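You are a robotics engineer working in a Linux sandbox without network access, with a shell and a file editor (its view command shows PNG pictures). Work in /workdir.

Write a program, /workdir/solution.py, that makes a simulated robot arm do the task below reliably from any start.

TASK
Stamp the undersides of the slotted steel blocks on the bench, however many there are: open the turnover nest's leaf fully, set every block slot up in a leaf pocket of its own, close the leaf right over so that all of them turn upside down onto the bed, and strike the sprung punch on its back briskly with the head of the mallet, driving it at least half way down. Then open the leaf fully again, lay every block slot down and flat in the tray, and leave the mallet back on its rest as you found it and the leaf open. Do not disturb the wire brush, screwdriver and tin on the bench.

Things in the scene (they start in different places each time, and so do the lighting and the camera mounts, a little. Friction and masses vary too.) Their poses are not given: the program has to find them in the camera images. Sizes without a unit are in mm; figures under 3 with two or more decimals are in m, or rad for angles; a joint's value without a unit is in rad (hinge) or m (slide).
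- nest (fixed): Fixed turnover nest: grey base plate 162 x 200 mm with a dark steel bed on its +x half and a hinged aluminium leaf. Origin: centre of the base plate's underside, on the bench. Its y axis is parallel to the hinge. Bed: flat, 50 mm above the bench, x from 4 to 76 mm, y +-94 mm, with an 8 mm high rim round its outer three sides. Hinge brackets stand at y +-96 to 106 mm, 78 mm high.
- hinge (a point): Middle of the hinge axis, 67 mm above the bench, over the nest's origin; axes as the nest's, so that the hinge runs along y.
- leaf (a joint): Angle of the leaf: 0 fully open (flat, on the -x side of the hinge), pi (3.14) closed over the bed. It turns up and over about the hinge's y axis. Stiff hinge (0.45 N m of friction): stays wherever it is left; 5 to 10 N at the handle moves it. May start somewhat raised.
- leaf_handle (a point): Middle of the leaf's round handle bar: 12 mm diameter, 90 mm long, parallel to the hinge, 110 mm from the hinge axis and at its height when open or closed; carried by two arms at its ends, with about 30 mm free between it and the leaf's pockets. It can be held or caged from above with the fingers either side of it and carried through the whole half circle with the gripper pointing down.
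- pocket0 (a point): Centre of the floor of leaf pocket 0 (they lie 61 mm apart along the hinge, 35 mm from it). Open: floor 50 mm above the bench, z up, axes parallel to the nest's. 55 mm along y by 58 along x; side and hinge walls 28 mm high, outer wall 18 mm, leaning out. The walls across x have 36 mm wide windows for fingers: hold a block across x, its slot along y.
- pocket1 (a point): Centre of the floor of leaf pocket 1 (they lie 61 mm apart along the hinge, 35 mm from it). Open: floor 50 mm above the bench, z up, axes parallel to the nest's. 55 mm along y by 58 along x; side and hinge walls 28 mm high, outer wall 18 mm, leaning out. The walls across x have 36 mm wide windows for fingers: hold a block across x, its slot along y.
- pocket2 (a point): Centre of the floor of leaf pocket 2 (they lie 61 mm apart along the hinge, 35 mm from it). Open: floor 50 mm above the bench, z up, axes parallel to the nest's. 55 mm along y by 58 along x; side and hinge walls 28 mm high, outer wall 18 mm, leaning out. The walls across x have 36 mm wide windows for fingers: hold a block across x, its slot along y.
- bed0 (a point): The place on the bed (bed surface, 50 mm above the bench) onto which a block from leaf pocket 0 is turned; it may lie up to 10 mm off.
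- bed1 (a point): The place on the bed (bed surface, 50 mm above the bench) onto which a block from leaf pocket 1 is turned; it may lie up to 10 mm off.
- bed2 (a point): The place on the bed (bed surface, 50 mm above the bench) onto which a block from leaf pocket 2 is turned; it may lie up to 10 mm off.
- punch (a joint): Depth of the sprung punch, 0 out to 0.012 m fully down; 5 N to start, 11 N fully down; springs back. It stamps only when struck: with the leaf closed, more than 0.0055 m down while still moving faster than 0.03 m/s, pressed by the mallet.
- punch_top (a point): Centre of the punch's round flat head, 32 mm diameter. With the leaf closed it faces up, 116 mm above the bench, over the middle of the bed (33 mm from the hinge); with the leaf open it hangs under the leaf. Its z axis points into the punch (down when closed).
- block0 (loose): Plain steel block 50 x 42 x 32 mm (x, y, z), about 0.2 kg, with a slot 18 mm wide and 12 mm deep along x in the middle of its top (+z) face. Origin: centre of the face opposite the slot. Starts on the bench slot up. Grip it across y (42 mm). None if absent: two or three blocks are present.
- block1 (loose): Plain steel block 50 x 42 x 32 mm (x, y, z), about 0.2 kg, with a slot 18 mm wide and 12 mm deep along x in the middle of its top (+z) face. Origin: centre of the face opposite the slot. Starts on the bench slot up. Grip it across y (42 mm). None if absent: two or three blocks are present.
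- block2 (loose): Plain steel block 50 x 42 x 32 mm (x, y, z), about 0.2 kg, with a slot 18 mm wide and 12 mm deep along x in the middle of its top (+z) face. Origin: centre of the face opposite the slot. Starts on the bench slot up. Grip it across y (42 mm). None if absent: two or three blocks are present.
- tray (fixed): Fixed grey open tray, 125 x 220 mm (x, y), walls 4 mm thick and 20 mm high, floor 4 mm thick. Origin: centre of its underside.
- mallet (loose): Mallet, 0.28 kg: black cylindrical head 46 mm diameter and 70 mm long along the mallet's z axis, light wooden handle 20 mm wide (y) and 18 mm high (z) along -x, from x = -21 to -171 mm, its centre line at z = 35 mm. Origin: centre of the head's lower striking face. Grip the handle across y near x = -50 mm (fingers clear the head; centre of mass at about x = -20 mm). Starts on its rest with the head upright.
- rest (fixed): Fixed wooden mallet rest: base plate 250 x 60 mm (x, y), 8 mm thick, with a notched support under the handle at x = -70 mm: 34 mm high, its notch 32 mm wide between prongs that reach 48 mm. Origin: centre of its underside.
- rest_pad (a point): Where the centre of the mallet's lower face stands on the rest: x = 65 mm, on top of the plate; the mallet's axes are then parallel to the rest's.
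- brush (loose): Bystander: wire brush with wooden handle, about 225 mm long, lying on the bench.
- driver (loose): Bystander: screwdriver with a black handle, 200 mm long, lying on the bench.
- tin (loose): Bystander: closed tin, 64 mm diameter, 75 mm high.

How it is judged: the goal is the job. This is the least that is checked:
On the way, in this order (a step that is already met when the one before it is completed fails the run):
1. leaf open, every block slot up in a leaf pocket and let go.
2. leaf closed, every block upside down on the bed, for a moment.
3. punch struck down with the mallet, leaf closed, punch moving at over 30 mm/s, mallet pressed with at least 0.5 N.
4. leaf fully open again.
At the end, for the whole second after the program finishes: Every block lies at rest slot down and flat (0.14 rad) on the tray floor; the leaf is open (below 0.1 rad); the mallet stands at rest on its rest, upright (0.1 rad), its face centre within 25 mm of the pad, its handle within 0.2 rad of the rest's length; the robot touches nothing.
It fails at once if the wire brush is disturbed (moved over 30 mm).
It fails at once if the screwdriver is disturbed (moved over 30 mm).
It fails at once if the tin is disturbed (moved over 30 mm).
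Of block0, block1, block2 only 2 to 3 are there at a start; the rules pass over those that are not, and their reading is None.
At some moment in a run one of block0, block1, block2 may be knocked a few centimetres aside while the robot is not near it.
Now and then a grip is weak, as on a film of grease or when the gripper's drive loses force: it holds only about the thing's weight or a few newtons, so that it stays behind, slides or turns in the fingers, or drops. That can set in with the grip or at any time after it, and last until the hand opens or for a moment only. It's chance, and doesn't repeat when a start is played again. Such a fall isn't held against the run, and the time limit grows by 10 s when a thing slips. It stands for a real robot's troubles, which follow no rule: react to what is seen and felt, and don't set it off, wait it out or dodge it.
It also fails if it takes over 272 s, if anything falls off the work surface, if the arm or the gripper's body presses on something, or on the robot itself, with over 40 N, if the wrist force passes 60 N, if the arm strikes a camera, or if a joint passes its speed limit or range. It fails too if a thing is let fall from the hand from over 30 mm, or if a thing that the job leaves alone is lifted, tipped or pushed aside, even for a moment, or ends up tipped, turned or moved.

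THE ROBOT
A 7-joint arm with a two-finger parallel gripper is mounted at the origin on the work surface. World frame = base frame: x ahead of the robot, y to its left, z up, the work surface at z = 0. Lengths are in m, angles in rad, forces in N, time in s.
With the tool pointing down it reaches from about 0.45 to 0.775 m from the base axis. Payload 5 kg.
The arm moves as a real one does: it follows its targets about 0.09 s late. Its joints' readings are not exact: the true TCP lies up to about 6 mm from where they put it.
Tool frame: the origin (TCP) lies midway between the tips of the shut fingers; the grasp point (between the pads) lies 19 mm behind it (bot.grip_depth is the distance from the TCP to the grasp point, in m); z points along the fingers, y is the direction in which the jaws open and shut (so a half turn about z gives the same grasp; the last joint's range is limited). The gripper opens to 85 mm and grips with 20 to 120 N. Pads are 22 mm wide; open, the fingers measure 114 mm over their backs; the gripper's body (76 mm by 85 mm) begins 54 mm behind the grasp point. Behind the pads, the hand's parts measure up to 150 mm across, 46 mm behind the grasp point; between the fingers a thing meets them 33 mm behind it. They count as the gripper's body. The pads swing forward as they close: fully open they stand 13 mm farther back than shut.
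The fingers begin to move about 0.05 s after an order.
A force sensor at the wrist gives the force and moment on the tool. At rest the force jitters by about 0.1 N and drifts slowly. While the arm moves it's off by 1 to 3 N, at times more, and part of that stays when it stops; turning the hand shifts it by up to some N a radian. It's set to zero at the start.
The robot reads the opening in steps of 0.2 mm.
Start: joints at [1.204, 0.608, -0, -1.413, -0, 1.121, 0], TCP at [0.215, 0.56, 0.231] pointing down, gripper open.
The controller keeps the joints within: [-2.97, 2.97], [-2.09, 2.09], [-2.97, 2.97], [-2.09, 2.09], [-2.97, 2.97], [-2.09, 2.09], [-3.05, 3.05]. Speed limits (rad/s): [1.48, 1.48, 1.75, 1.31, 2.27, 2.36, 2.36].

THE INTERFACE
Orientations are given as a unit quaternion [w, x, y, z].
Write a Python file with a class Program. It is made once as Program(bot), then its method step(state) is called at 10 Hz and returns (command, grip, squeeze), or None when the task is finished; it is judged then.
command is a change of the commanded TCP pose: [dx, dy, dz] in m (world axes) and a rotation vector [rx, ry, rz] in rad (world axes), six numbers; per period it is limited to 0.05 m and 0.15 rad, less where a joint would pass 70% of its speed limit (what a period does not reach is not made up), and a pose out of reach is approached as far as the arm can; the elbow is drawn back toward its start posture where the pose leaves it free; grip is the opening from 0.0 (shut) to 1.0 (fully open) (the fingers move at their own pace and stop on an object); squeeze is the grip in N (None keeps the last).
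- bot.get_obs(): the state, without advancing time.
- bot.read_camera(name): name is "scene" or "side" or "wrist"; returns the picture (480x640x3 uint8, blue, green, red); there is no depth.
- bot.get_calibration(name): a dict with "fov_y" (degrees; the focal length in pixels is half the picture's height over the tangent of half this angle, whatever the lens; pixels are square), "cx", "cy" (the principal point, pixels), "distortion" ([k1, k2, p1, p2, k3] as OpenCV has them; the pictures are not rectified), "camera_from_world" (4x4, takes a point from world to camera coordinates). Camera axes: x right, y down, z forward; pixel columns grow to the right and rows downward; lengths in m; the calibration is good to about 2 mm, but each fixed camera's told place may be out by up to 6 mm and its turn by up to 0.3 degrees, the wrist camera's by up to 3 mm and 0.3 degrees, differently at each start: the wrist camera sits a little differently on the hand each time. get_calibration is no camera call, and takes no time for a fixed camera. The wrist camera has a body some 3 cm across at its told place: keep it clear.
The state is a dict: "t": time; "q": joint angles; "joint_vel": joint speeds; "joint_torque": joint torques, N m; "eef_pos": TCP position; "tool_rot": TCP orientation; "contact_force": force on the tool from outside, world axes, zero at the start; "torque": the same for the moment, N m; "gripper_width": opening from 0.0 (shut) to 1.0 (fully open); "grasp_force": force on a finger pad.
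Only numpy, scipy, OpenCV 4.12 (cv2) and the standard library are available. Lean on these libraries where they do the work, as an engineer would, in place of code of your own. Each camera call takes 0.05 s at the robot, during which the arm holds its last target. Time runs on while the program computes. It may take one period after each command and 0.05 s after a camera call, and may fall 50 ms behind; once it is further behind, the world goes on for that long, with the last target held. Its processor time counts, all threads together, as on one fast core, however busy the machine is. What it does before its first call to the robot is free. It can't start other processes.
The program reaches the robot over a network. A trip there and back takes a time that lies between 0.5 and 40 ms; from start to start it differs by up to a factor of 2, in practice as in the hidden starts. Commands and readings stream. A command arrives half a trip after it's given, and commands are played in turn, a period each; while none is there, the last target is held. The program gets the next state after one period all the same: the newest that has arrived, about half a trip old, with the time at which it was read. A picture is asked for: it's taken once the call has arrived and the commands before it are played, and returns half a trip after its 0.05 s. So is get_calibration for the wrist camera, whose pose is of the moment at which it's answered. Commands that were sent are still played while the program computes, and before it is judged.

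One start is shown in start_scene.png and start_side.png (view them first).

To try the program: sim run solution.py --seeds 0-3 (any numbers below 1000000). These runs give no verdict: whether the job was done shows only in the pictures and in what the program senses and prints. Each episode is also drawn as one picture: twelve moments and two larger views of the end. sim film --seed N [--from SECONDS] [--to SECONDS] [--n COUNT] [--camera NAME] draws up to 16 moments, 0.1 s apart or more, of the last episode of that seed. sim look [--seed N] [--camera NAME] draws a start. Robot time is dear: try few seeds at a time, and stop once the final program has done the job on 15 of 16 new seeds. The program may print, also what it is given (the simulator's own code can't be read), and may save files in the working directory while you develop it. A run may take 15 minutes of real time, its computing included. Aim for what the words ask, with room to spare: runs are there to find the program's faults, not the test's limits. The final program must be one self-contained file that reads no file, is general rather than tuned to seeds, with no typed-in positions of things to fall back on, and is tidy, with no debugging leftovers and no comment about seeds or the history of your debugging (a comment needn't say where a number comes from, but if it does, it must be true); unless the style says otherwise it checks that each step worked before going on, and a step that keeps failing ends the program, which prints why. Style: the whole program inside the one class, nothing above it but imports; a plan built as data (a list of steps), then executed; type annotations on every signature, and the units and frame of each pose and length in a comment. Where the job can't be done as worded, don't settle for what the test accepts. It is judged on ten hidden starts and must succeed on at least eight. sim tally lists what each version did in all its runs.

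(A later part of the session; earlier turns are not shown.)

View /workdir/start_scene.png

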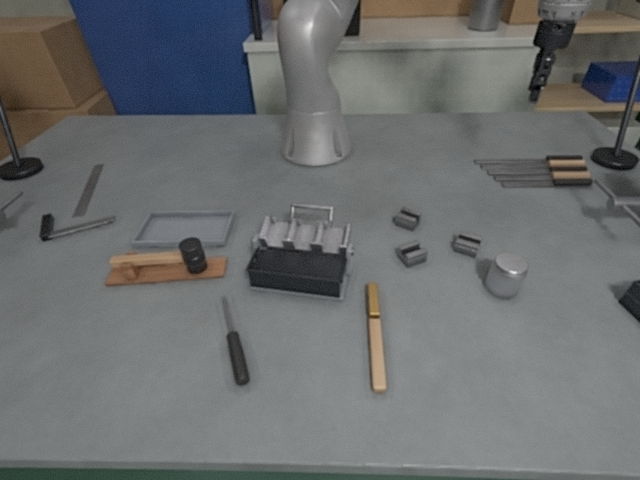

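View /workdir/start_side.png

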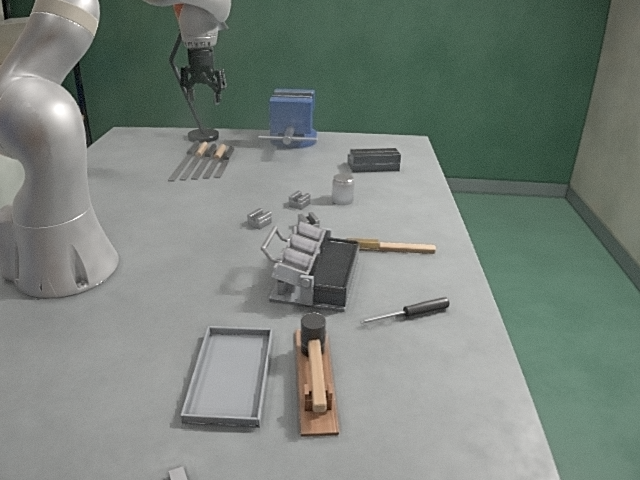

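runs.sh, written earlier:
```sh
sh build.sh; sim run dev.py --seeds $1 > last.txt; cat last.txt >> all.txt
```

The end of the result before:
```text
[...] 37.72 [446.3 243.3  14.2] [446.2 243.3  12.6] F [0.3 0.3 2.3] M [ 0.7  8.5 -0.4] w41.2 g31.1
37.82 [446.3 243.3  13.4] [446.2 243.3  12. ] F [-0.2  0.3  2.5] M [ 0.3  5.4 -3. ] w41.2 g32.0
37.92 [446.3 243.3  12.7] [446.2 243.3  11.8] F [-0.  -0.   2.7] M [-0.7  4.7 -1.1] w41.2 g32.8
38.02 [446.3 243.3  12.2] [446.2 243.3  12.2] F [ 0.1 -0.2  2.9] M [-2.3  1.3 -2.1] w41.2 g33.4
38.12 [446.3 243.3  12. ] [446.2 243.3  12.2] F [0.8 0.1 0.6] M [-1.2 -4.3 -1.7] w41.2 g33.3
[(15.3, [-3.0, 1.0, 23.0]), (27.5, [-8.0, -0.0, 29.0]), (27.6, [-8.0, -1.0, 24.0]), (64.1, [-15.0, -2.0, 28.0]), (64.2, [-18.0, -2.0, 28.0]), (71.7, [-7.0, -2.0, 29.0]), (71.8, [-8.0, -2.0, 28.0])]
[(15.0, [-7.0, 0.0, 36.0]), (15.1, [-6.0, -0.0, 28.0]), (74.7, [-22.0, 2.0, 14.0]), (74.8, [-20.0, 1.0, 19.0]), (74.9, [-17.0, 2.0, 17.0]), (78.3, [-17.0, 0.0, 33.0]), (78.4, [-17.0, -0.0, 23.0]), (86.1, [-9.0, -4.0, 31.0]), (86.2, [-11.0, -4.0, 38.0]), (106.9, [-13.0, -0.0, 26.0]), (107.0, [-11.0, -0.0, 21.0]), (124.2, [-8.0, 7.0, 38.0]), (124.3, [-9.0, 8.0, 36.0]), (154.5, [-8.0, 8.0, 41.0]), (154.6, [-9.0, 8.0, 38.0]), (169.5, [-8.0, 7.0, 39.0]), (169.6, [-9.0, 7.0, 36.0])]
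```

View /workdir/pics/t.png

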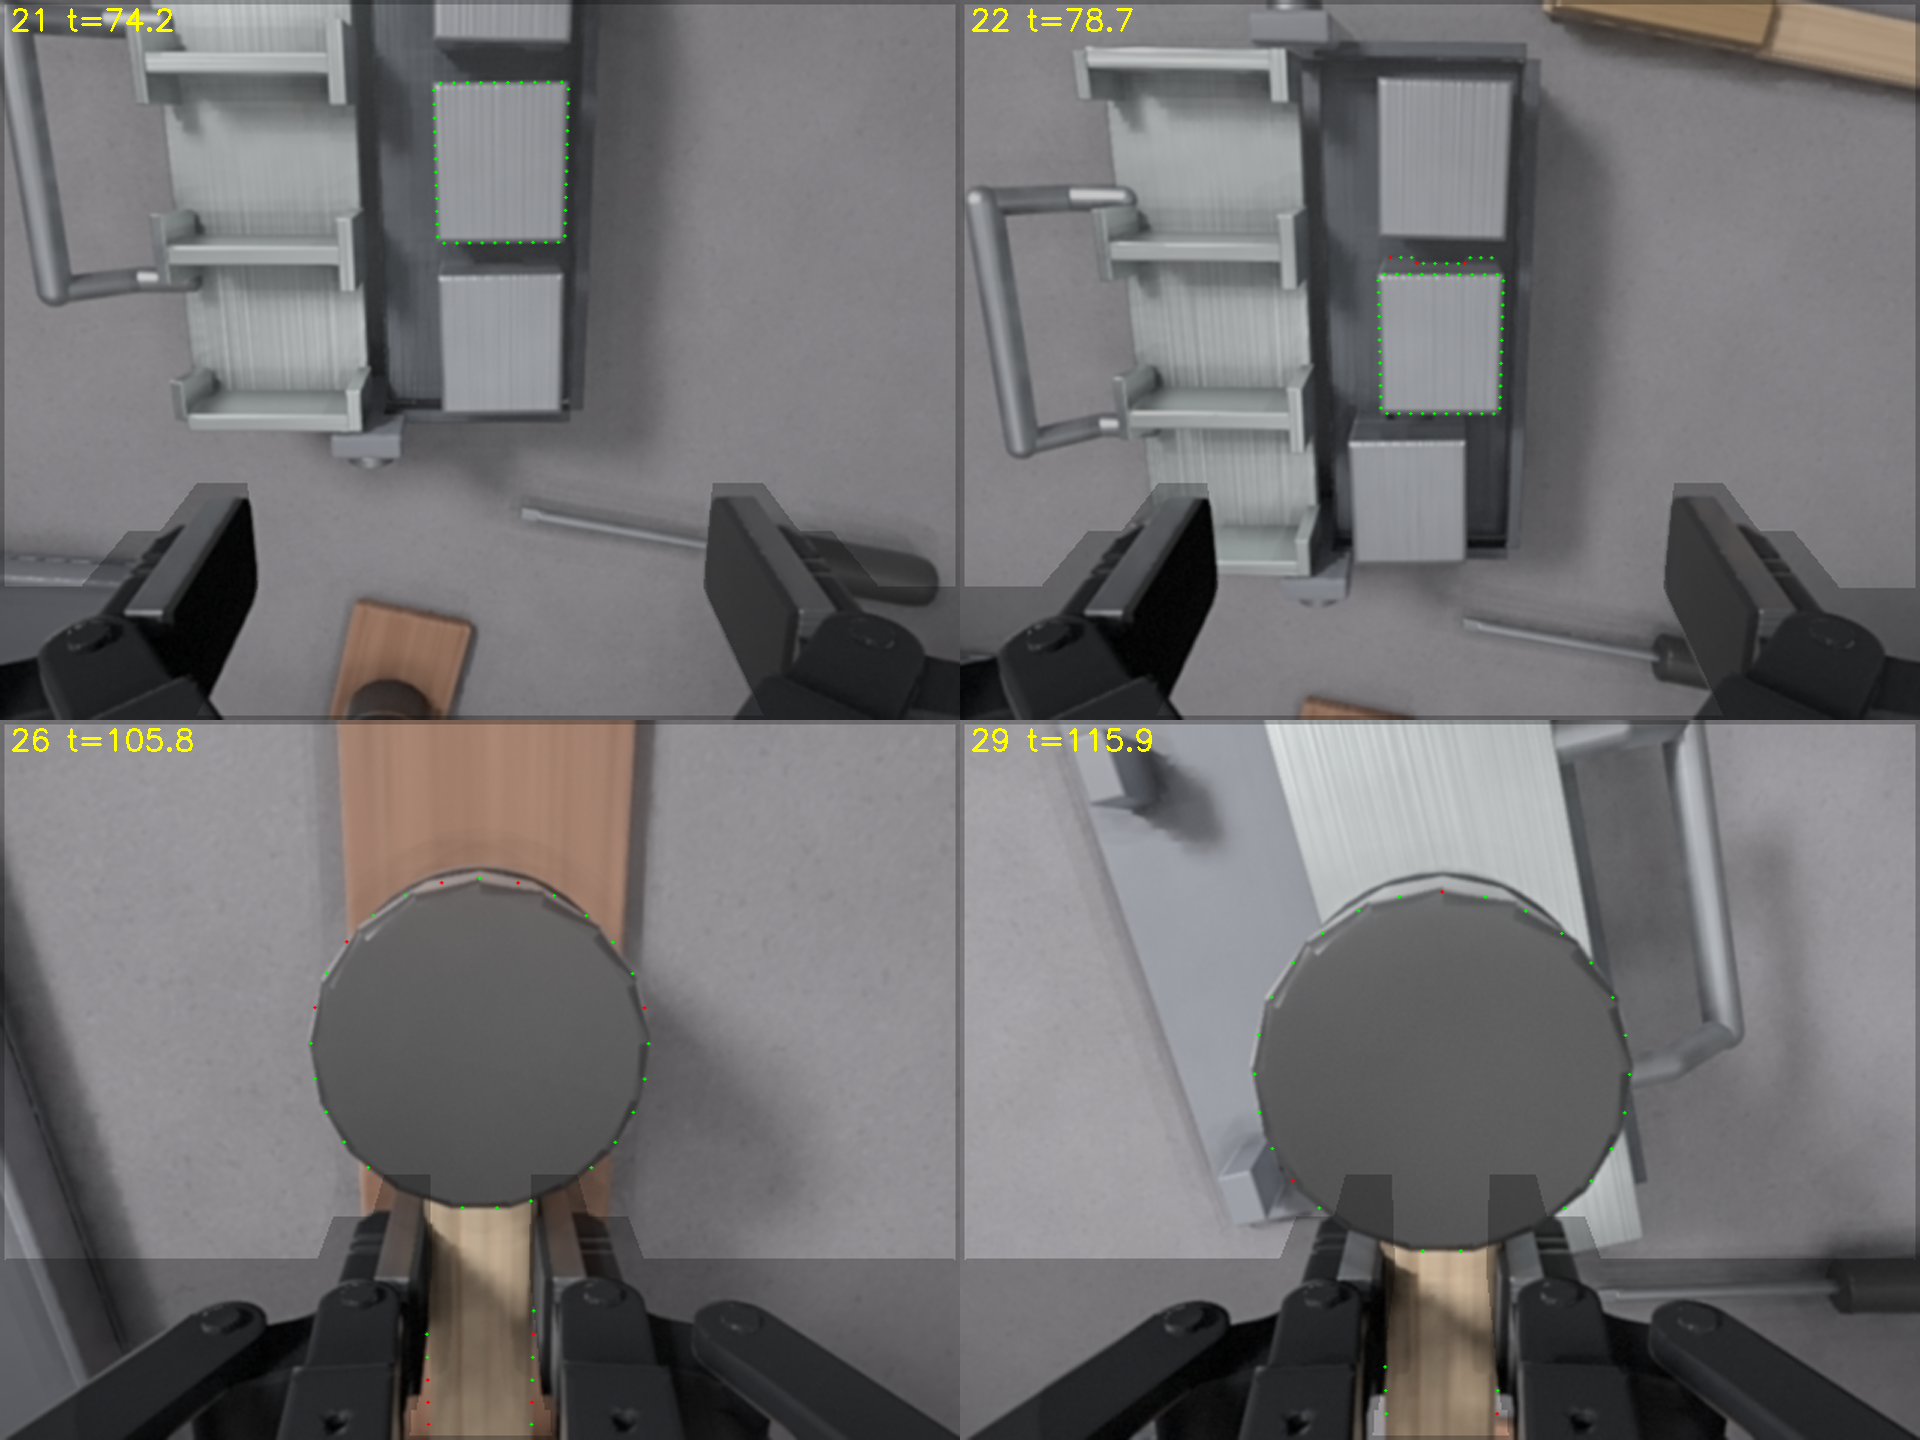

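```bash
cd /workdir; python3 - <<'E'
def sub(f,a,b):
    s=open(f).read(); assert a in s,(f,a); open(f,'w').write(s.replace(a,b))
def between(f,a,b,new):
    s=open(f).read(); i=s.index(a); j=s.index(b,i) if b else len(s); open(f,'w').write(s[:i]+new+s[j:])
f='src/b_models.py'
sub(f,"discs=[(-33, 0, 18, 16)], hinged=True)","discs=[(-33, 0, 18, 16)],\n            hiders=[(-114, -106, -45, 45, 63, 71)], hinged=True)")
between(f,"        mallet = self.make_shape","        rest =",'''        mallet = self.make_shape(5, [(-171, -23, -10, 10, 26, 44)], [((0, 0, 2), (0, 0, 68), 22.7)],
                                 [(0, 0, 69.5, 22.4)] * 3,
                                 [(-20, 20, -10, 10, 0, 69), (-15, 15, -16, 16, 0, 69)])
        tin = self.make_shape(4, [], discs=[(0, 0, 75, 32)], hiders=[(-32, 32, -32, 32, 0, 70)])
''')
sub(f,'"pads": (pads,)}','"tin": (tin,), "pads": (pads,)}')
sub(f,"    def parts(",'''    def clearance(self, points: np.ndarray, things: Sequence[Thing]) -> float:
        """Least distance (m) from world points to the things' solids; negative inside them."""
        least = np.inf
        for shape, pose in itertools.chain(*map(self.parts, things)):
            local = self.apply(np.linalg.inv(pose), points)[:, None]
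            beyond = np.maximum(shape.boxes[:, 0] - local, local - shape.boxes[:, 1]).max(2)
            least = min(least, float(beyond.min()))
        return least

    def hand_clearance(self, tool: np.ndarray, opening: float, things: Sequence[Thing]) -> float:
        """Least distance (m) from the hand at a world TCP pose to the things and the bench."""
        half, tip = opening / 2, -self.pad_retreat(opening)
        spans = (  # x, y and z in the tool frame, m: pads, finger backs, links, body, camera
            ((-0.011, 0.011), (half, half + 0.0075), (tip - 0.036, tip - 0.001)),
            ((-0.008, 0.008), (half + 0.008, half + 0.0145), (tip - 0.036, tip - 0.014)),
            ((-0.016, 0.016), (half + 0.005, half + 0.033), (-0.085, -0.055)),
            ((-0.038, 0.038), (0, 0.043), (-0.15, -0.073)),
            ((0.06, 0.092), (0, 0.016), (-0.16, -0.127)))
        points = np.array([point for span in spans for point in itertools.product(
            *(np.linspace(*ends, count) for ends, count in zip(span, (5, 3, 6))))])
        points = self.apply(tool, np.vstack([points, points * (1, -1, 1)]))
        return min(self.clearance(points, things), points[:, 2].min() - self.nest.pose[2, 3])

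    def parts(''')

f='src/a_head.py'
sub(f,"self.nest = self.tray = self.mallet = self.rest = None  # Things, once surveyed","self.nest = self.tray = self.mallet = self.rest = self.tin = None  # Things")

f='src/d_motion.py'
sub(f,'''        if self.held_width and self.width() < self.held_width - 0.004:
            self.held_width, self.load = 0.0, None
''','''        if self.held_width and self.width() < self.held_width - 0.004:
            self.held_width = 0.0
''')
sub(f,'''        if self.load:
            self.load.thing''','''        if self.load and self.held_width:
            self.load.thing''')

f='src/e_task.py'
sub(f,'''step("strike the punch", self.strike_punch, self.check_strike),''','''step("see how the mallet stands", self.find_rest),
            step("strike the punch", self.strike_punch),''')
between(f,"    def withdraw(","    # -------",'''    def withdraw(self) -> Motion:
        """After a fault: puts what is still carried back where it was, lets go and backs off."""
        load, self.target = self.load, self.tool()
        at_source = load and np.linalg.norm(load.source[:3, 3] - load.thing.pose[:3, 3]) < 0.02
        self.unsure = not at_source
        try:
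            if load and self.held_width:
                if at_source:
                    yield from self.set_down(self.raised(
                        load.thing.pose, load.source[2, 3] - load.thing.pose[2, 3]))
                else:
                    yield from self.move(self.raised(self.target, 0.01), speed=0.05, limit=55)
                    yield from self.carry_over(load.source, 0.04)
                    yield from self.set_down(load.source)
                return
        except self.Fault as fault:
            print(f"{self.state['t']:.0f} s, while putting it back: {fault}.")
            self.unsure = True
        if load and not self.held_width:
            self.opening = self.width()  # the fallen thing may lie beside the fingers
        else:
            self.opening = float(np.clip(self.width() + 0.01, 0.028, self.FULL_OPENING))
        self.held_width, self.load = 0.0, None
        back = self.target @ self.frame((0, 0, -0.04))
        for pose in [self.target] * 2 + self.path([back], 0.1):
            yield from self.send(pose, np.inf)

''')
sub(f,'''("rest", 0.008, 2 * np.pi, 3),
''','''("rest", 0.008, 2 * np.pi, 3), ("tin", 0, 0.01, 3),
''')
sub(f,'''            if found[name][0].score < 0.3:''','''            if found[name][0].score < 0.3 and name != "tin":''')
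sub(f,'''self.tray, self.rest = found["tray"][0], found["rest"][0]''','''self.tray, self.rest, self.tin = (found[name][0] for name in ("tray", "rest", "tin"))''')
sub(f,'''        room[np.abs(''','''        room *= self.CELL
        for tall, berth in ((self.tin, 0.13), (self.nest, 0.2), (self.rest, 0.16)):  # m
            room = np.minimum(room, np.linalg.norm(places - tall.pose[:2, 3], axis=2) - berth)
        room[np.abs(''')
sub(f,"{room.max() * self.CELL}","{room.max()}")
sub(f,"(0.007, 0.018, 0.018, 0.055)))","(0.0055, 0.018, 0.018, 0.11 if 1.3 < angle < 2.3 and sense > 0 else 0.055)))")
sub(f,"stride + 0.012,","stride + 0.015,")
between(f,"    def hand_for(","    def let_go",'''    def hand_for(self, goal: np.ndarray) -> np.ndarray:
        """World TCP pose that brings the carried thing to the world pose `goal`."""
        return goal @ np.linalg.inv(self.load.in_hand)

    def carry_over(self, goal: np.ndarray, rise: float) -> Motion:
        """Carries the load to `rise` (m) above the world pose `goal` and measures it again."""
        yield from self.travel(self.raised(self.hand_for(goal), rise),
                               0.112 if self.nest.angle < 1 else 0.165)
        self.see_load()
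        hover = self.raised(self.hand_for(goal), rise)
        if np.abs(hover - self.target)[:3, 3].max() > 0.0007:
            yield from self.move(hover, speed=0.1)

    def set_down(self, goal: np.ndarray, ledge: float = 0.0) -> Motion:
        """Lowers the load onto the world pose `goal` by feel and lets go.

        `ledge` (m above the goal) is where it might catch on something; it creeps past there.
        """
        place, unloaded = self.hand_for(goal), self.state["contact_force"]
        stages = [(ledge + 0.003, 0.04), (ledge - 0.002, 0.009)] if ledge else []
        for rise, speed in (*stages, (0.003, 0.05), (-0.006, 0.0055)):  # m, m/s
            stage = self.raised(place, rise)
            if stage[2, 3] < self.target[2, 3] \\
                    and (yield from self.descend(stage, speed, 4, unloaded)):
                break
        self.note(f"touch {self.tool()[2, 3] - place[2, 3]:.4f}", [])
        if ledge and self.tool()[2, 3] - place[2, 3] > ledge - 0.005:
            raise self.Fault("it caught on something on the way down")
        yield from self.let_go(self.held_width + 0.011)

''')
sub(f,"    # ------------------------------------------------------------------ the leaf",'''    @staticmethod
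    def in_reach(position: np.ndarray) -> np.ndarray:
        """The nearest position (world, m) at which the hand can point down."""
        radius = np.hypot(*position[:2])
        return np.r_[position[:2] * np.clip(radius, 0.45, 0.74) / radius, position[2]]

    def look_around(self, centre: np.ndarray, height: float) -> Motion:
        """Pictures of a place (world x, y; m) from three sides, the TCP at `height` (m)."""
        self.opening, views = self.FULL_OPENING, []
        for offset in ((0.05, 0), (0, 0.06), (-0.05, 0)):  # world, m
            position = self.in_reach(np.r_[centre + offset, height])
            yield from self.travel(self.hand_down(position, np.pi / 2), height)
            views.append(self.look())
        return views

    def fit_fallen(self, last: Thing, views: Sequence[View], lies: Sequence[np.ndarray],
                   others: Sequence[Thing]) -> Thing:
        """The likeliest pose of a thing that fell near where it was `last` known.

        `lies`: ways in which it may lie, as world poses over the origin.
        """
        fits = []
        for lie in lies:
            places = self.search(replace(last, pose=lie), views, last.pose[:2, 3], (0.1, 0.1),
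                                 np.arange(0, 2 * np.pi, 0.08), 8)
            places = [place for place in places if self.has_room(place, others, 0.008)]
            fits += [self.fit(place, views, self.TUMBLE, (7, 4, 2), others) for place in places[:2]]
        fits = self.ranked([fit for fit in fits if self.has_room(fit, others, 0.004)])
        self.note("hunt", fits)
        if not fits or fits[0].score < self.SEEN - 0.05:
            raise self.Fault("it can't be found")
        return fits[0]

    def has_room(self, thing: Thing, others: Sequence[Thing], slack: float) -> bool:
        """Whether a thing sinks no more than `slack` (m) into the others and the bench."""
        shape = thing.shapes[0]
        points = self.apply(thing.pose, np.vstack([shape.points, shape.boxes.mean(1)]))
        return min(self.clearance(points, others), points[:, 2].min() - self.nest.pose[2, 3]) > -slack

    # ------------------------------------------------------------------ the leaf''')

f='src/f_blocks.py'
between(f,"    def surroundings(","    def pocket_pose",'''    def other_blocks(self, number: int) -> list[Thing]:
        """All blocks but one."""
        return self.blocks[:number] + self.blocks[number + 1:]

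    def surroundings(self, number: int) -> list[Thing]:
        """Everything known but one block."""
        return [self.nest, self.tray, self.rest, self.tin, *self.other_blocks(number)]

    def find_block(self, number: int) -> Motion:
        """Measures a block, and those beside it, from close above; hunts for it if need be."""
        self.opening = self.FULL_OPENING
        block = self.blocks[number]
        if not self.unsure and abs(block.pose[2, 2]) > 0.99:
            yield from self.travel(self.hand_down(self.in_reach(block.pose[:3, 3] + (0, 0, 0.13)),
                                                  self.yaw_of(block.pose)))
            if number in self.update_blocks(block, self.look()):
                return
        views = yield from self.look_around(block.pose[:2, 3], 0.2)
        levels = (0, self.DECK_Z, 0.078) if self.apart(block.pose, self.nest.pose) < 0.2 else (0,)
        faces = (((0, 0, 0), 0.016), ((np.pi, 0, 0), 0.016), ((np.pi / 2, 0, 0), 0.021),
                 ((0, np.pi / 2, 0), 0.025))  # turn (rad) and height of the middle (m)
        lies = [self.frame((0, 0, self.nest.pose[2, 3] + level + half), turn)
                for level in levels for turn, half in faces]
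        self.blocks[number] = self.fit_fallen(block, views, lies, self.surroundings(number))
        self.unsure = False

    def update_blocks(self, block: Thing, view: View) -> list[int]:
        """Finds the blocks that lie like `block` and near it; returns their numbers."""
        height, fixed = block.pose[2, 3], [self.nest, self.tray]
        template = replace(block, pose=self.frame((0, 0, height),
                                                  (np.pi * (block.pose[2, 2] < 0), 0, 0)))
        places = self.search(template, [view], block.pose[:2, 3], (0.09, 0.09),
                             np.arange(0, np.pi, 0.08), 12)
        fits = [self.fit(place, [view], self.SLIDE, (7, 4, 2, 2), fixed) for place in places]
        fits = self.distinct([fit for fit in fits if self.has_room(fit, fixed, 0.006)])
        self.note("block", fits)
        numbers = [n for n, known in enumerate(self.blocks) if abs(known.pose[2, 3] - height) < 0.01]
        gaps = np.array([[self.apart(fit.pose, self.blocks[n].pose) for fit in fits]
                         for n in numbers])
        found = []
        for row, column in zip(*linear_sum_assignment(np.sqrt(np.minimum(gaps, 0.1)))):
            if gaps[row, column] < (0.09 if fits[column].score > self.SEEN + 0.08 else 0.02):
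                self.blocks[numbers[row]] = fits[column]
                found.append(numbers[row])
        return found

    def block_grasp(self, block: np.ndarray, across: int) -> np.ndarray:
        """World TCP pose for gripping a block from its top face, across its own axis `across`."""
        top = int(np.abs(block[2, :3]).argmax())
        up = block[:3, top] * np.sign(block[2, top])
        level = self.hand_down(block[:3, 3], np.arctan2(*block[1::-1, across]) + np.pi / 2)
        jaws = block[:3, across] * np.sign(block[:3, across] @ level[:3, 1])
        grasp = self.frame(block[:3, 3] + up * (self.BLOCK_HALF[top] - 0.023))
        grasp[:3, :3] = np.c_[np.cross(jaws, -up), jaws, -up]
        return grasp

    def choose_grasp(self, number: int) -> tuple[np.ndarray, int]:
        """The plainest grasp that leaves room for the hand: world TCP pose and axis gripped."""
        block, others = self.blocks[number].pose, self.surroundings(number)
        top, options = int(np.abs(block[2, :3]).argmax()), []
        for across, back, along in itertools.product([k for k in (1, 0, 2) if k != top],
                                                     (0, 0.005, 0.01),
                                                     (0, 0.005, -0.005, 0.011, -0.011)):
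            grasp = self.block_grasp(block, across) @ self.frame((along, 0, -back))
            room = self.hand_clearance(grasp, 2 * self.BLOCK_HALF[across] + 0.011, others)
            if room > 0.0015:
                return grasp, across
            options.append((room, grasp, across))
        room, grasp, across = options[int(np.argmax([option[0] for option in options]))]
        if room < -0.001:
            raise self.Fault("there is no room for the fingers")
        return grasp, across

    def move_block(self, number: int, goal: np.ndarray, ledge: float) -> Motion:
        """Brings a block to the world pose `goal`, or to that pose turned end for end."""
        for _ in range(3):
            block = self.blocks[number]
            grasp, across = self.choose_grasp(number)
            if across == 1 and block.pose[:3, 2] @ goal[:3, 2] > 0.7:
                break
            yield from self.pick_up(block, grasp, 2 * self.BLOCK_HALF[across], 22)
            yield from self.turn_block(number, across, np.sign(goal[2, 2]))
            yield from self.find_block(number)
        else:
            raise self.Fault("the block won't lie the right way up")
        yield from self.pick_up(block, grasp, 0.042, 22)
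        if self.hand_for(goal)[:3, 0] @ self.block_grasp(goal, 1)[:3, 0] < 0:
            goal = goal @ self.frame(rotvec=(0, 0, np.pi))
        yield from self.carry_over(goal, ledge + 0.01)
        if self.hand_clearance(self.hand_for(goal), 0.053, self.surroundings(number)) < -0.002:
            raise self.Fault("the block has turned in the fingers")
        yield from self.set_down(goal, ledge)
        block.pose = goal

    def turn_block(self, number: int, across: int, facing: float) -> Motion:
        """Sets the carried block down on the free spot, tipping it over onto its next face if
        that brings its slot nearer to facing up (`facing` 1) or down (-1)."""
        slot = self.load.in_hand[:3, 2] * facing  # should point back along the tool's z
        if across == 2 or slot[2] < -0.7:
            tilt = 0.0
        else:
            tilt = 1.15 if slot[2] > 0.7 else 0.87 * np.sign(slot[0])
        level = self.hand_down((*self.free_spot, 0), np.arctan2(*self.free_spot[::-1]) + np.pi / 2)
        goal = level @ self.frame(rotvec=(0, tilt, 0)) @ self.load.in_hand
        goal[:3, 3] = *self.free_spot, self.nest.pose[2, 3] + np.abs(goal[2, :3]) @ self.BLOCK_HALF
        if self.hand_clearance(self.hand_for(goal), 0.06, self.surroundings(number)) < 0.002:
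            raise self.Fault("there is no room to turn the block")
        print(f"{self.state['t']:.0f} s: setting block {number} down to grip it afresh.")
        yield from self.travel(self.raised(level, 0.125), 0.125)
        yield from self.carry_over(goal, 0.015)
        yield from self.set_down(goal)
        self.unsure = True

''')
sub(f,"self.surroundings(number)[3:]","self.other_blocks(number)")
E
cat > src/g_mallet.py <<'E'
    # ------------------------------------------------------------------ the mallet

    def look_at_mallet(self) -> Motion:
        """A picture of the mallet from above where it was last known."""
        self.opening = self.FULL_OPENING
        above = self.apply(self.mallet.pose, (-0.05, 0, 0)) * (1, 1, 0) + (0, 0, 0.22)
        yield from self.travel(self.hand_down(self.in_reach(above), self.yaw_of(self.mallet.pose)))
        return self.look()

    def find_rest(self) -> Motion:
        """Measures the pose in which the mallet stands on its rest, to leave it so."""
        view = yield from self.look_at_mallet()
        places = self.search(replace(self.rest, pose=self.frame((0, 0, self.rest.pose[2, 3]))),
                             [view], self.rest.pose[:2, 3], (0.02, 0.02),
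                             self.yaw_of(self.rest.pose) + np.linspace(-0.1, 0.1, 11), 3)
        rest = self.ranked([self.fit(place, [view], (0.004, 0.004, 0.002, 0, 0, 0.05, 0),
                                     (7, 4, 2, 2)) for place in places])[0]
        self.note("rest", [rest])
        if rest.score < self.SEEN - 0.05:
            raise self.Fault("the mallet is not seen on its rest")
        self.rest, self.mallet.pose, self.unsure = rest, rest.pose, False

    def find_mallet(self) -> Motion:
        """Measures the mallet from above; hunts for it if need be."""
        if not self.unsure:
            view = yield from self.look_at_mallet()
            start = self.rest if self.apart(self.mallet.pose, self.rest.pose) < 0.02 else self.mallet
            mallet = self.fit(replace(self.mallet, pose=start.pose), [view], self.SLIDE,
                              (14, 9, 5, 3, 2))
            self.note("mallet", [mallet])
            if mallet.score > self.SEEN + 0.05:
                self.mallet = mallet
                return
        views = yield from self.look_around(self.apply(self.mallet.pose, (-0.04, 0, 0))[:2], 0.28)
        levels = (0.005, 0.05, 0.092) if self.apart(self.mallet.pose, self.nest.pose) < 0.22 \
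            else (0.005,)
        lies = [self.frame((0, 0, level), (0, pitch, 0)) for level in levels for pitch in (0, -0.15)]
        self.mallet = self.fit_fallen(self.mallet, views, lies, [self.nest, self.tray])
        self.unsure = False

    def take_mallet(self) -> Motion:
        """Picks the mallet up by its handle, close to the head."""
        pose = self.mallet.pose
        grasp = pose @ self.frame((-0.048, 0, 0.037 - self.bot.grip_depth), (np.pi, 0, 0))
        if grasp[:3, 0] @ self.hand_down(grasp[:3, 3], self.yaw_of(pose))[:3, 0] < 0:
            grasp = grasp @ self.frame(rotvec=(0, 0, np.pi))
        if pose[2, 2] < 0.7 or self.hand_clearance(grasp, 0.04, [self.nest, self.tray]) < 0:
            self.unsure = True
            raise self.Fault("the mallet lies so that it can't be picked up upright")
        yield from self.pick_up(self.mallet, grasp, 0.02, 100)
        self.load.source = self.rest.pose  # after a fault that is the place for it

    def strike_punch(self) -> Motion:
        """Fetches the mallet, feels for the punch's top and strikes it most of the way down."""
        yield from self.find_mallet()
        yield from self.take_mallet()
        goal = self.frame(self.apply(self.nest.pose, self.PUNCH), (0, 0, self.yaw_of(self.rest.pose)))
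        yield from self.carry_over(goal, 0.03)
        touch, unloaded = self.hand_for(goal), self.state["contact_force"]
        if touch[2, 2] > -np.cos(0.15):
            raise self.Fault("the mallet has turned in the fingers")
        yield from self.descend(self.raised(touch, 0.003), 0.06, 6, unloaded)
        if not (yield from self.descend(self.raised(touch, -0.012), 0.009, 3, unloaded)):
            raise self.Fault("the mallet didn't meet the punch")
        self.note(f"punch {self.tool()[2, 3] - touch[2, 3]:.4f}", [])
        touch = self.target
        yield from self.move(self.raised(touch, 0.02), speed=0.1)
        unloaded = self.state["contact_force"]
        for rise in (0.014, 0.003, *[-0.009] * 5):  # of the face over the punch's top, m
            yield from self.send(self.raised(touch, rise), 40)
        push = (self.state["contact_force"] - unloaded)[2]
        self.note(f"blow {push:.1f}", [])
        yield from self.move(self.raised(touch, 0.03))
        if push < 8:  # the spring's force half way down, N
            raise self.Fault(f"the punch pushed back with only {push:.1f} N")

    def return_mallet(self) -> Motion:
        """Stands the mallet on its rest as it was found."""
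        if not self.load:
            yield from self.find_mallet()
            if self.mallet_at_rest():
                return
            yield from self.take_mallet()
        yield from self.carry_over(self.rest.pose, 0.035)
        yield from self.set_down(self.rest.pose, 0.014)

    def mallet_at_rest(self) -> bool:
        """Whether the mallet was last seen standing where it was found."""
        error = self.local(self.rest, self.mallet)
        return bool(np.linalg.norm(error[:3, 3]) < 0.008 and abs(self.yaw_of(error)) < 0.06
                    and error[2, 2] > np.cos(0.05))

    def check_mallet(self) -> Motion:
        """Sees that the mallet stands on its rest."""
        yield from self.find_mallet()
        if not self.mallet_at_rest():
            raise self.Fault("the mallet is not on its rest as it was found")
E
sed -i 's/^VERBOSE=4/VERBOSE=3/' devtail.py
sh runs.sh 2-3; cut -c1-180 last.txt
```

```text
seed 2: ran (156.19 s, 5.89 s of it while the program computed)
  peaks (forces smoothed over 0.04 s; joint_speed as a share of its limit): {'wrist_N': 40.22, 'joint_speed': 0.58}
  printed:
    key 42018
    1.7 #0 pads | [570.7, 339.2, 351.1] y1.57 up[-0.0, 0.0, -1.0] a0.000 s0.78
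    6.0 #4 base | [568.2, 3.2, 1.0] y-0.17 up a0.000 s0.45 | [577.2, -287.2, 2.0] y0.06 up a0.000 s0.32 | [572.5, 23.3, -2.1] y-0.15 up a0.000 s0.23
    6.0 #4 tray | [603.9, -296.1, 1.8] y0.05 up a0.000 s0.57 | [605.9, -344.3, -0.8] y0.06 up a0.000 s0.31 | [481.7, -289.4, 6.5] y0.05 up a0.000 s0.27
    6.0 #4 rest | [436.6, -217.8, 7.7] y1.61 up a0.000 s0.52 | [443.7, -403.9, 5.8] y-1.53 up a0.000 s0.31 | [443.1, -390.2, 5.4] y-1.53 up a0.000 s0.30
    6.0 #4 tin | [664.6, 430.0, -1.9] y0.00 up a0.000 s0.43 | [527.9, 15.8, -0.0] y-0.00 up a0.000 s0.29 | [518.0, -43.4, -2.5] y-0.00 up a0.000 s0.23
    6.0 #4 block | [449.0, 248.4, 16.0] y1.49 up a0.000 s0.67 | [576.6, 258.5, 16.0] y1.29 up a0.000 s0.64 | [565.4, 263.2, 16.0] y1.29 up a0.000 s0.37
    6.0 #4 blocks | [449.0, 248.4, 16.0] y1.49 up a0.000 s0.67 | [576.6, 258.5, 16.0] y1.29 up a0.000 s0.64
    6.0 #4 spot [0.41   0.3875] 0.1119302362203598
    10.3 #5 nest | [568.4, 4.1, 1.6] y-0.17 up a0.353 s0.62
    19.0 #6 nest | [568.5, 4.0, 1.6] y-0.17 up a0.005 s0.64
    20.9 #7 block | [576.6, 258.8, 16.0] y1.29 up a0.000 s0.66
    24.3 #8 held | [577.1, 258.8, 30.3] y1.29 up[-0.02, 0.0, 1.0] a0.000 s0.48 | [576.5, 258.7, 27.9] y1.29 up a0.000 s0.48
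    26.3 #9 held | [533.8, 11.5, 107.4] y1.40 up[0.01, 0.0, 1.0] a0.000 s0.61 | [533.9, 10.0, 105.5] y1.40 up a0.000 s0.61
    29.2 #9 touch 0.0019
    31.0 #10 block | [533.5, 9.3, 67.6] y1.40 up a0.000 s0.72
    32.7 #11 block | [449.2, 247.8, 16.0] y1.48 up a0.000 s0.66
    36.1 #12 held | [449.5, 247.8, 29.2] y1.48 up[-0.02, 0.0, 1.0] a0.000 s0.49 | [449.2, 247.7, 28.0] y1.48 up a0.000 s0.49
    37.9 #13 held | [544.5, 71.3, 107.1] y1.40 up a0.000 s0.55 | [544.5, 70.1, 105.5] y1.40 up a0.000 s0.55
    41.0 #13 touch 0.0013
    42.8 #14 block | [544.1, 69.5, 67.6] y1.40 up a0.000 s0.70 | [533.3, 9.8, 67.6] y1.39 up a0.000 s0.68
    43.6 #15 block | [544.5, 69.9, 67.6] y1.40 up a0.000 s0.74 | [533.7, 9.4, 67.6] y1.40 up a0.000 s0.71
    60 s: the leaf came down on a block; pushing the blocks back.
    61.6 #16 block | [625.2, 57.3, 67.6] y1.47 up[0.0, 0.0, -1.0] a0.000 s0.92 | [616.9, -4.8, 67.6] y1.40 up[0.0, 0.0, -1.0] a0.000 s0.76 | [608.4, -54.4, 67.6] y1.40 up[0.0, 0.0,
    66.2 #17 block | [605.4, -2.6, 67.6] y1.39 up[0.0, 0.0, -1.0] a0.000 s0.72 | [624.9, 57.3, 67.6] y1.46 up[0.0, 0.0, -1.0] a0.000 s0.70 | [541.5, 5.0, 67.6] y2.99 up[0.0, 0.0, -
    81.4 #18 nest | [568.1, 4.8, 2.5] y-0.17 up a3.127 s0.70
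    83.4 #19 rest | [437.4, -218.6, 6.9] y1.61 up a0.000 s0.70
    84.0 #20 mallet | [437.4, -218.6, 6.9] y1.61 up a0.000 s0.76
    87.6 #21 held | [437.3, -219.8, 20.9] y1.61 up[-0.02, 0.0, 1.0] a0.000 s0.67 | [437.4, -218.6, 18.9] y1.61 up a0.000 s0.67
    89.8 #22 held | [600.5, -1.5, 148.3] y1.61 up a0.000 s0.68 | [600.5, -0.8, 148.3] y1.61 up a0.000 s0.68
    91.3 #22 punch -0.0011
    92.7 #22 blow 9.2
    95.3 #23 held | [437.3, -218.0, 41.9] y1.61 up a0.000 s0.67 | [437.3, -218.6, 41.9] y1.61 up a0.000 s0.67
    97.4 #23 touch 0.0031
    99.5 #24 mallet | [437.1, -217.8, 6.9] y1.61 up a0.000 s0.75
    102 s, 'open the leaf again': the hand ran into something.
    104.7 #25 nest | [568.0, 4.8, 2.5] y-0.17 up a3.130 s0.70
    110.5 #26 nest | [567.9, 4.8, 2.8] y-0.17 up a3.130 s0.71
    110 s, 'open the leaf again': the leaf stands at 3.13 rad.
    112.3 #27 nest | [568.2, 4.8, 2.6] y-0.17 up a3.128 s0.70
    125.8 #28 nest | [568.5, 3.7, 1.0] y-0.18 up a0.010 s0.62
    127.0 #29 block | [612.2, 61.2, 67.6] y1.39 up[0.0, 0.0, -1.0] a0.000 s0.88 | [605.6, -2.5, 67.6] y1.40 up[0.0, 0.0, -1.0] a0.000 s0.66
    130.3 #30 held | [605.3, -2.3, 81.0] y1.40 up[-0.0, -0.0, -1.0] a0.000 s0.79 | [605.4, -2.4, 79.5] y1.40 up[-0.0, -0.0, -1.0] a0.000 s0.79
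    132.7 #31 held | [607.9, -365.9, 59.1] y1.62 up[-0.0, -0.0, -1.0] a0.000 s0.72 | [607.2, -363.9, 63.6] y1.62 up[0.0, -0.0, -1.0] a0.000 s0.72
    136.6 #31 touch -0.0023
    138.4 #32 block | [607.2, -362.0, 21.8] y1.62 up[0.0, 0.0, -1.0] a0.000 s0.65
    140.8 #33 block | [611.4, 61.3, 67.6] y1.39 up[0.0, 0.0, -1.0] a0.000 s0.68
    144.1 #34 held | [611.2, 61.5, 80.5] y1.39 up[-0.0, -0.0, -1.0] a0.000 s0.76 | [611.3, 61.4, 79.5] y1.39 up[-0.0, -0.0, -1.0] a0.000 s0.76
    146.5 #35 held | [604.2, -293.9, 59.3] y1.62 up[0.0, -0.0, -1.0] a0.000 s0.72 | [603.5, -292.0, 63.7] y1.62 up[0.0, -0.0, -1.0] a0.000 s0.72
    150.5 #35 touch -0.0030
    152.3 #36 block | [603.4, -290.1, 21.8] y1.62 up[0.0, 0.0, -1.0] a0.000 s0.57 | [605.9, -361.9, 21.8] y1.62 up[0.0, 0.0, -1.0] a0.000 s0.56
    153.2 #37 block | [607.2, -362.2, 21.8] y1.62 up[0.0, 0.0, -1.0] a0.000 s0.69 | [604.1, -290.2, 21.8] y1.62 up[0.0, 0.0, -1.0] a0.000 s0.53
    154.7 #38 mallet | [437.1, -217.9, 6.9] y1.61 up a0.000 s0.75
    Done: 2 blocks stamped in 155 s.
seed 3: ran (148.87 s, 6.28 s of it while the program computed)
  peaks (forces smoothed over 0.04 s; joint_speed as a share of its limit): {'wrist_N': 37.31, 'joint_speed': 0.55}
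  printed:
    key 57205
    1.7 #0 pads | [570.4, 341.6, 352.9] y1.57 up[-0.0, 0.0, -1.0] a0.000 s0.86
    6.1 #4 base | [561.0, -0.7, 1.7] y0.03 up a0.000 s0.51 | [560.9, 21.3, -2.1] y0.03 up a0.000 s0.35 | [642.3, -4.1, -5.4] y-3.12 up a0.000 s0.31
    6.1 #4 tray | [592.6, -282.3, 1.8] y3.09 up a0.000 s0.56 | [595.2, -230.8, -0.9] y3.09 up a0.000 s0.30 | [755.5, -37.3, -2.0] y1.64 up a0.000 s0.23
    6.1 #4 rest | [445.9, -228.7, 9.2] y1.63 up a0.000 s0.53 | [447.1, -253.9, 12.0] y1.64 up a0.000 s0.31 | [456.3, -410.0, 9.3] y-1.52 up a0.000 s0.29
    6.1 #4 tin | [660.8, 431.7, -3.5] y-0.00 up a0.000 s0.45 | [525.9, -2.3, -2.6] y-0.00 up a0.000 s0.24 | [509.1, 375.7, -0.4] y0.00 up a0.000 s0.18
    6.1 #4 block | [435.2, 255.9, 16.0] y1.31 up a0.000 s0.68 | [553.4, 252.8, 16.0] y1.86 up a0.000 s0.63 | [502.3, 379.0, 16.0] y1.48 up a0.000 s0.71
    6.1 #4 blocks | [435.2, 255.9, 16.0] y1.31 up a0.000 s0.68 | [553.4, 252.8, 16.0] y1.86 up a0.000 s0.63 | [502.3, 379.0, 16.0] y1.48 up a0.000 s0.71
    6.1 #4 spot [0.38  0.415] 0.08249999582767487
    10.3 #5 nest | [561.5, 0.4, 1.1] y0.02 up a0.070 s0.64
    16.8 #6 nest | [561.5, 0.4, 1.4] y0.02 up a0.012 s0.59
    18.7 #7 block | [555.1, 253.3, 16.0] y1.85 up a0.000 s0.75
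    22.1 #8 held | [554.8, 254.1, 30.2] y1.85 up a0.000 s0.53 | [555.0, 253.3, 27.9] y1.85 up a0.000 s0.53
    24.4 #9 held | [527.9, -60.8, 106.0] y1.59 up a0.000 s0.63 | [527.9, -61.4, 105.4] y1.59 up a0.000 s0.63
    27.0 #9 touch 0.0009
    28.8 #10 block | [527.1, -62.0, 67.4] y1.59 up a0.000 s0.75
    30.8 #11 block | [436.7, 256.5, 16.0] y1.30 up a0.000 s0.73
    34.2 #12 held | [436.7, 257.4, 18.1] y1.30 up a0.000 s0.60 | [436.7, 256.5, 28.0] y1.30 up a0.000 s0.60
    34 s, 'set block 1 in its pocket': the grip doesn't hold.
    36.2 #12 touch -0.0058
    38.0 #13 block
    40.9 #16 hunt | [419.5, 310.5, 17.6] y-1.83 up[0.0, 0.06, 1.0] a0.000 s0.63 | [431.3, 307.5, 18.1] y-1.83 up[0.04, 0.11, 0.99] a0.000 s0.40 | [405.0, 314.8, 20.1] y-1.83 up[0.0
    44.8 #17 held | [419.8, 310.7, 29.3] y-1.83 up[-0.0, 0.06, 1.0] a0.000 s0.42 | [419.5, 310.4, 29.6] y-1.83 up[0.0, 0.06, 1.0] a0.000 s0.42
    47.3 #18 held | [526.5, 0.4, 106.1] y-1.55 up[-0.02, -0.0, 1.0] a0.000 s0.49 | [526.4, -0.4, 105.4] y-1.55 up a0.000 s0.49
    50.0 #18 touch 0.0031
    51.8 #19 block | [525.3, -1.2, 67.4] y1.60 up a0.000 s0.76 | [526.8, -62.0, 67.4] y1.60 up a0.000 s0.71
    54.0 #20 block | [503.7, 379.0, 16.0] y1.48 up a0.000 s0.67
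    57.3 #21 held | [503.8, 379.5, 29.9] y1.48 up a0.000 s0.55 | [503.7, 378.9, 27.9] y1.48 up a0.000 s0.55
    59.6 #22 held | [525.6, 61.5, 106.6] y1.59 up a0.000 s0.54 | [525.0, 60.5, 105.4] y1.59 up a0.000 s0.54
    62.8 #22 touch 0.0010
    64.6 #23 block | [525.1, -1.5, 67.4] y1.59 up a0.000 s0.74 | [523.5, 59.5, 67.4] y1.60 up a0.000 s0.78
    65.5 #24 block | [523.8, 59.8, 67.4] y1.60 up a0.000 s0.79 | [525.5, -1.3, 67.4] y1.60 up a0.000 s0.78 | [527.0, -62.2, 67.4] y1.60 up a0.000 s0.72
    66.4 #25 block | [525.6, -0.9, 67.4] y1.59 up a0.000 s0.80 | [527.2, -62.1, 67.4] y1.60 up a0.000 s0.77
    83 s: the leaf came down on a block; pushing the blocks back.
    84.8 #26 block | [613.0, -58.9, 67.4] y1.55 up[0.0, 0.0, -1.0] a0.000 s0.83 | [614.1, 3.4, 67.4] y1.68 up[0.0, 0.0, -1.0] a0.000 s0.89
    89.3 #27 block | [614.0, 3.2, 67.4] y1.68 up[0.0, 0.0, -1.0] a0.000 s0.78 | [610.1, 63.1, 67.4] y1.53 up[0.0, 0.0, -1.0] a0.000 s0.84 | [599.5, -59.1, 67.4] y1.55 up[0.0, 0.0, 
    94.0 #28 block | [597.8, 2.7, 67.4] y1.68 up[0.0, 0.0, -1.0] a0.000 s0.64 | [609.9, 62.9, 67.4] y1.53 up[0.0, 0.0, -1.0] a0.000 s0.73
    109.6 #29 nest | [560.7, 1.3, 2.5] y0.03 up a3.133 s0.67
    111.7 #30 rest | [446.9, -228.9, 8.7] y1.63 up a0.000 s0.63
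    112.2 #31 mallet | [446.8, -228.8, 8.7] y1.63 up a0.000 s0.71
    115.8 #32 held | [447.1, -230.1, 21.0] y1.63 up[-0.02, 0.0, 1.0] a0.000 s0.71 | [446.8, -228.8, 20.7] y1.63 up a0.000 s0.71
    118.0 #33 held | [593.7, 1.9, 148.3] y1.63 up a0.000 s0.69 | [593.6, 2.2, 148.3] y1.63 up a0.000 s0.69
    119.5 #33 punch -0.0011
    120.8 #33 blow 9.2
    123.5 #34 held | [446.8, -227.9, 43.8] y1.63 up[0.01, 0.0, 1.0] a0.000 s0.70 | [446.8, -228.8, 43.7] y1.63 up a0.000 s0.70
    126.6 #34 touch 0.0010
    128.7 #35 mallet | [445.7, -228.6, 8.7] y1.63 up a0.000 s0.70
    132 s, 'open the leaf again': the hand ran into something.
    134.4 #36 nest | [560.8, 1.2, 2.2] y0.03 up a3.134 s0.68
    137 s, 'open the leaf again': the hand ran into something.
    139.1 #37 nest | [560.7, 1.1, 2.3] y0.03 up a3.134 s0.68
    142 s, 'open the leaf again': the hand ran into something.
    144.2 #38 nest | [560.8, 1.0, 2.1] y0.03 up a3.134 s0.68
    147 s, 'open the leaf again': the hand ran into something.
    Stopped: 'open the leaf again' failed 4 times; last, the hand ran into something.
seed 2 drawn, picture: /workdir/pics/film_17_2.png
seed 3 drawn, picture: /workdir/pics/film_17_3.png
2 run
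```

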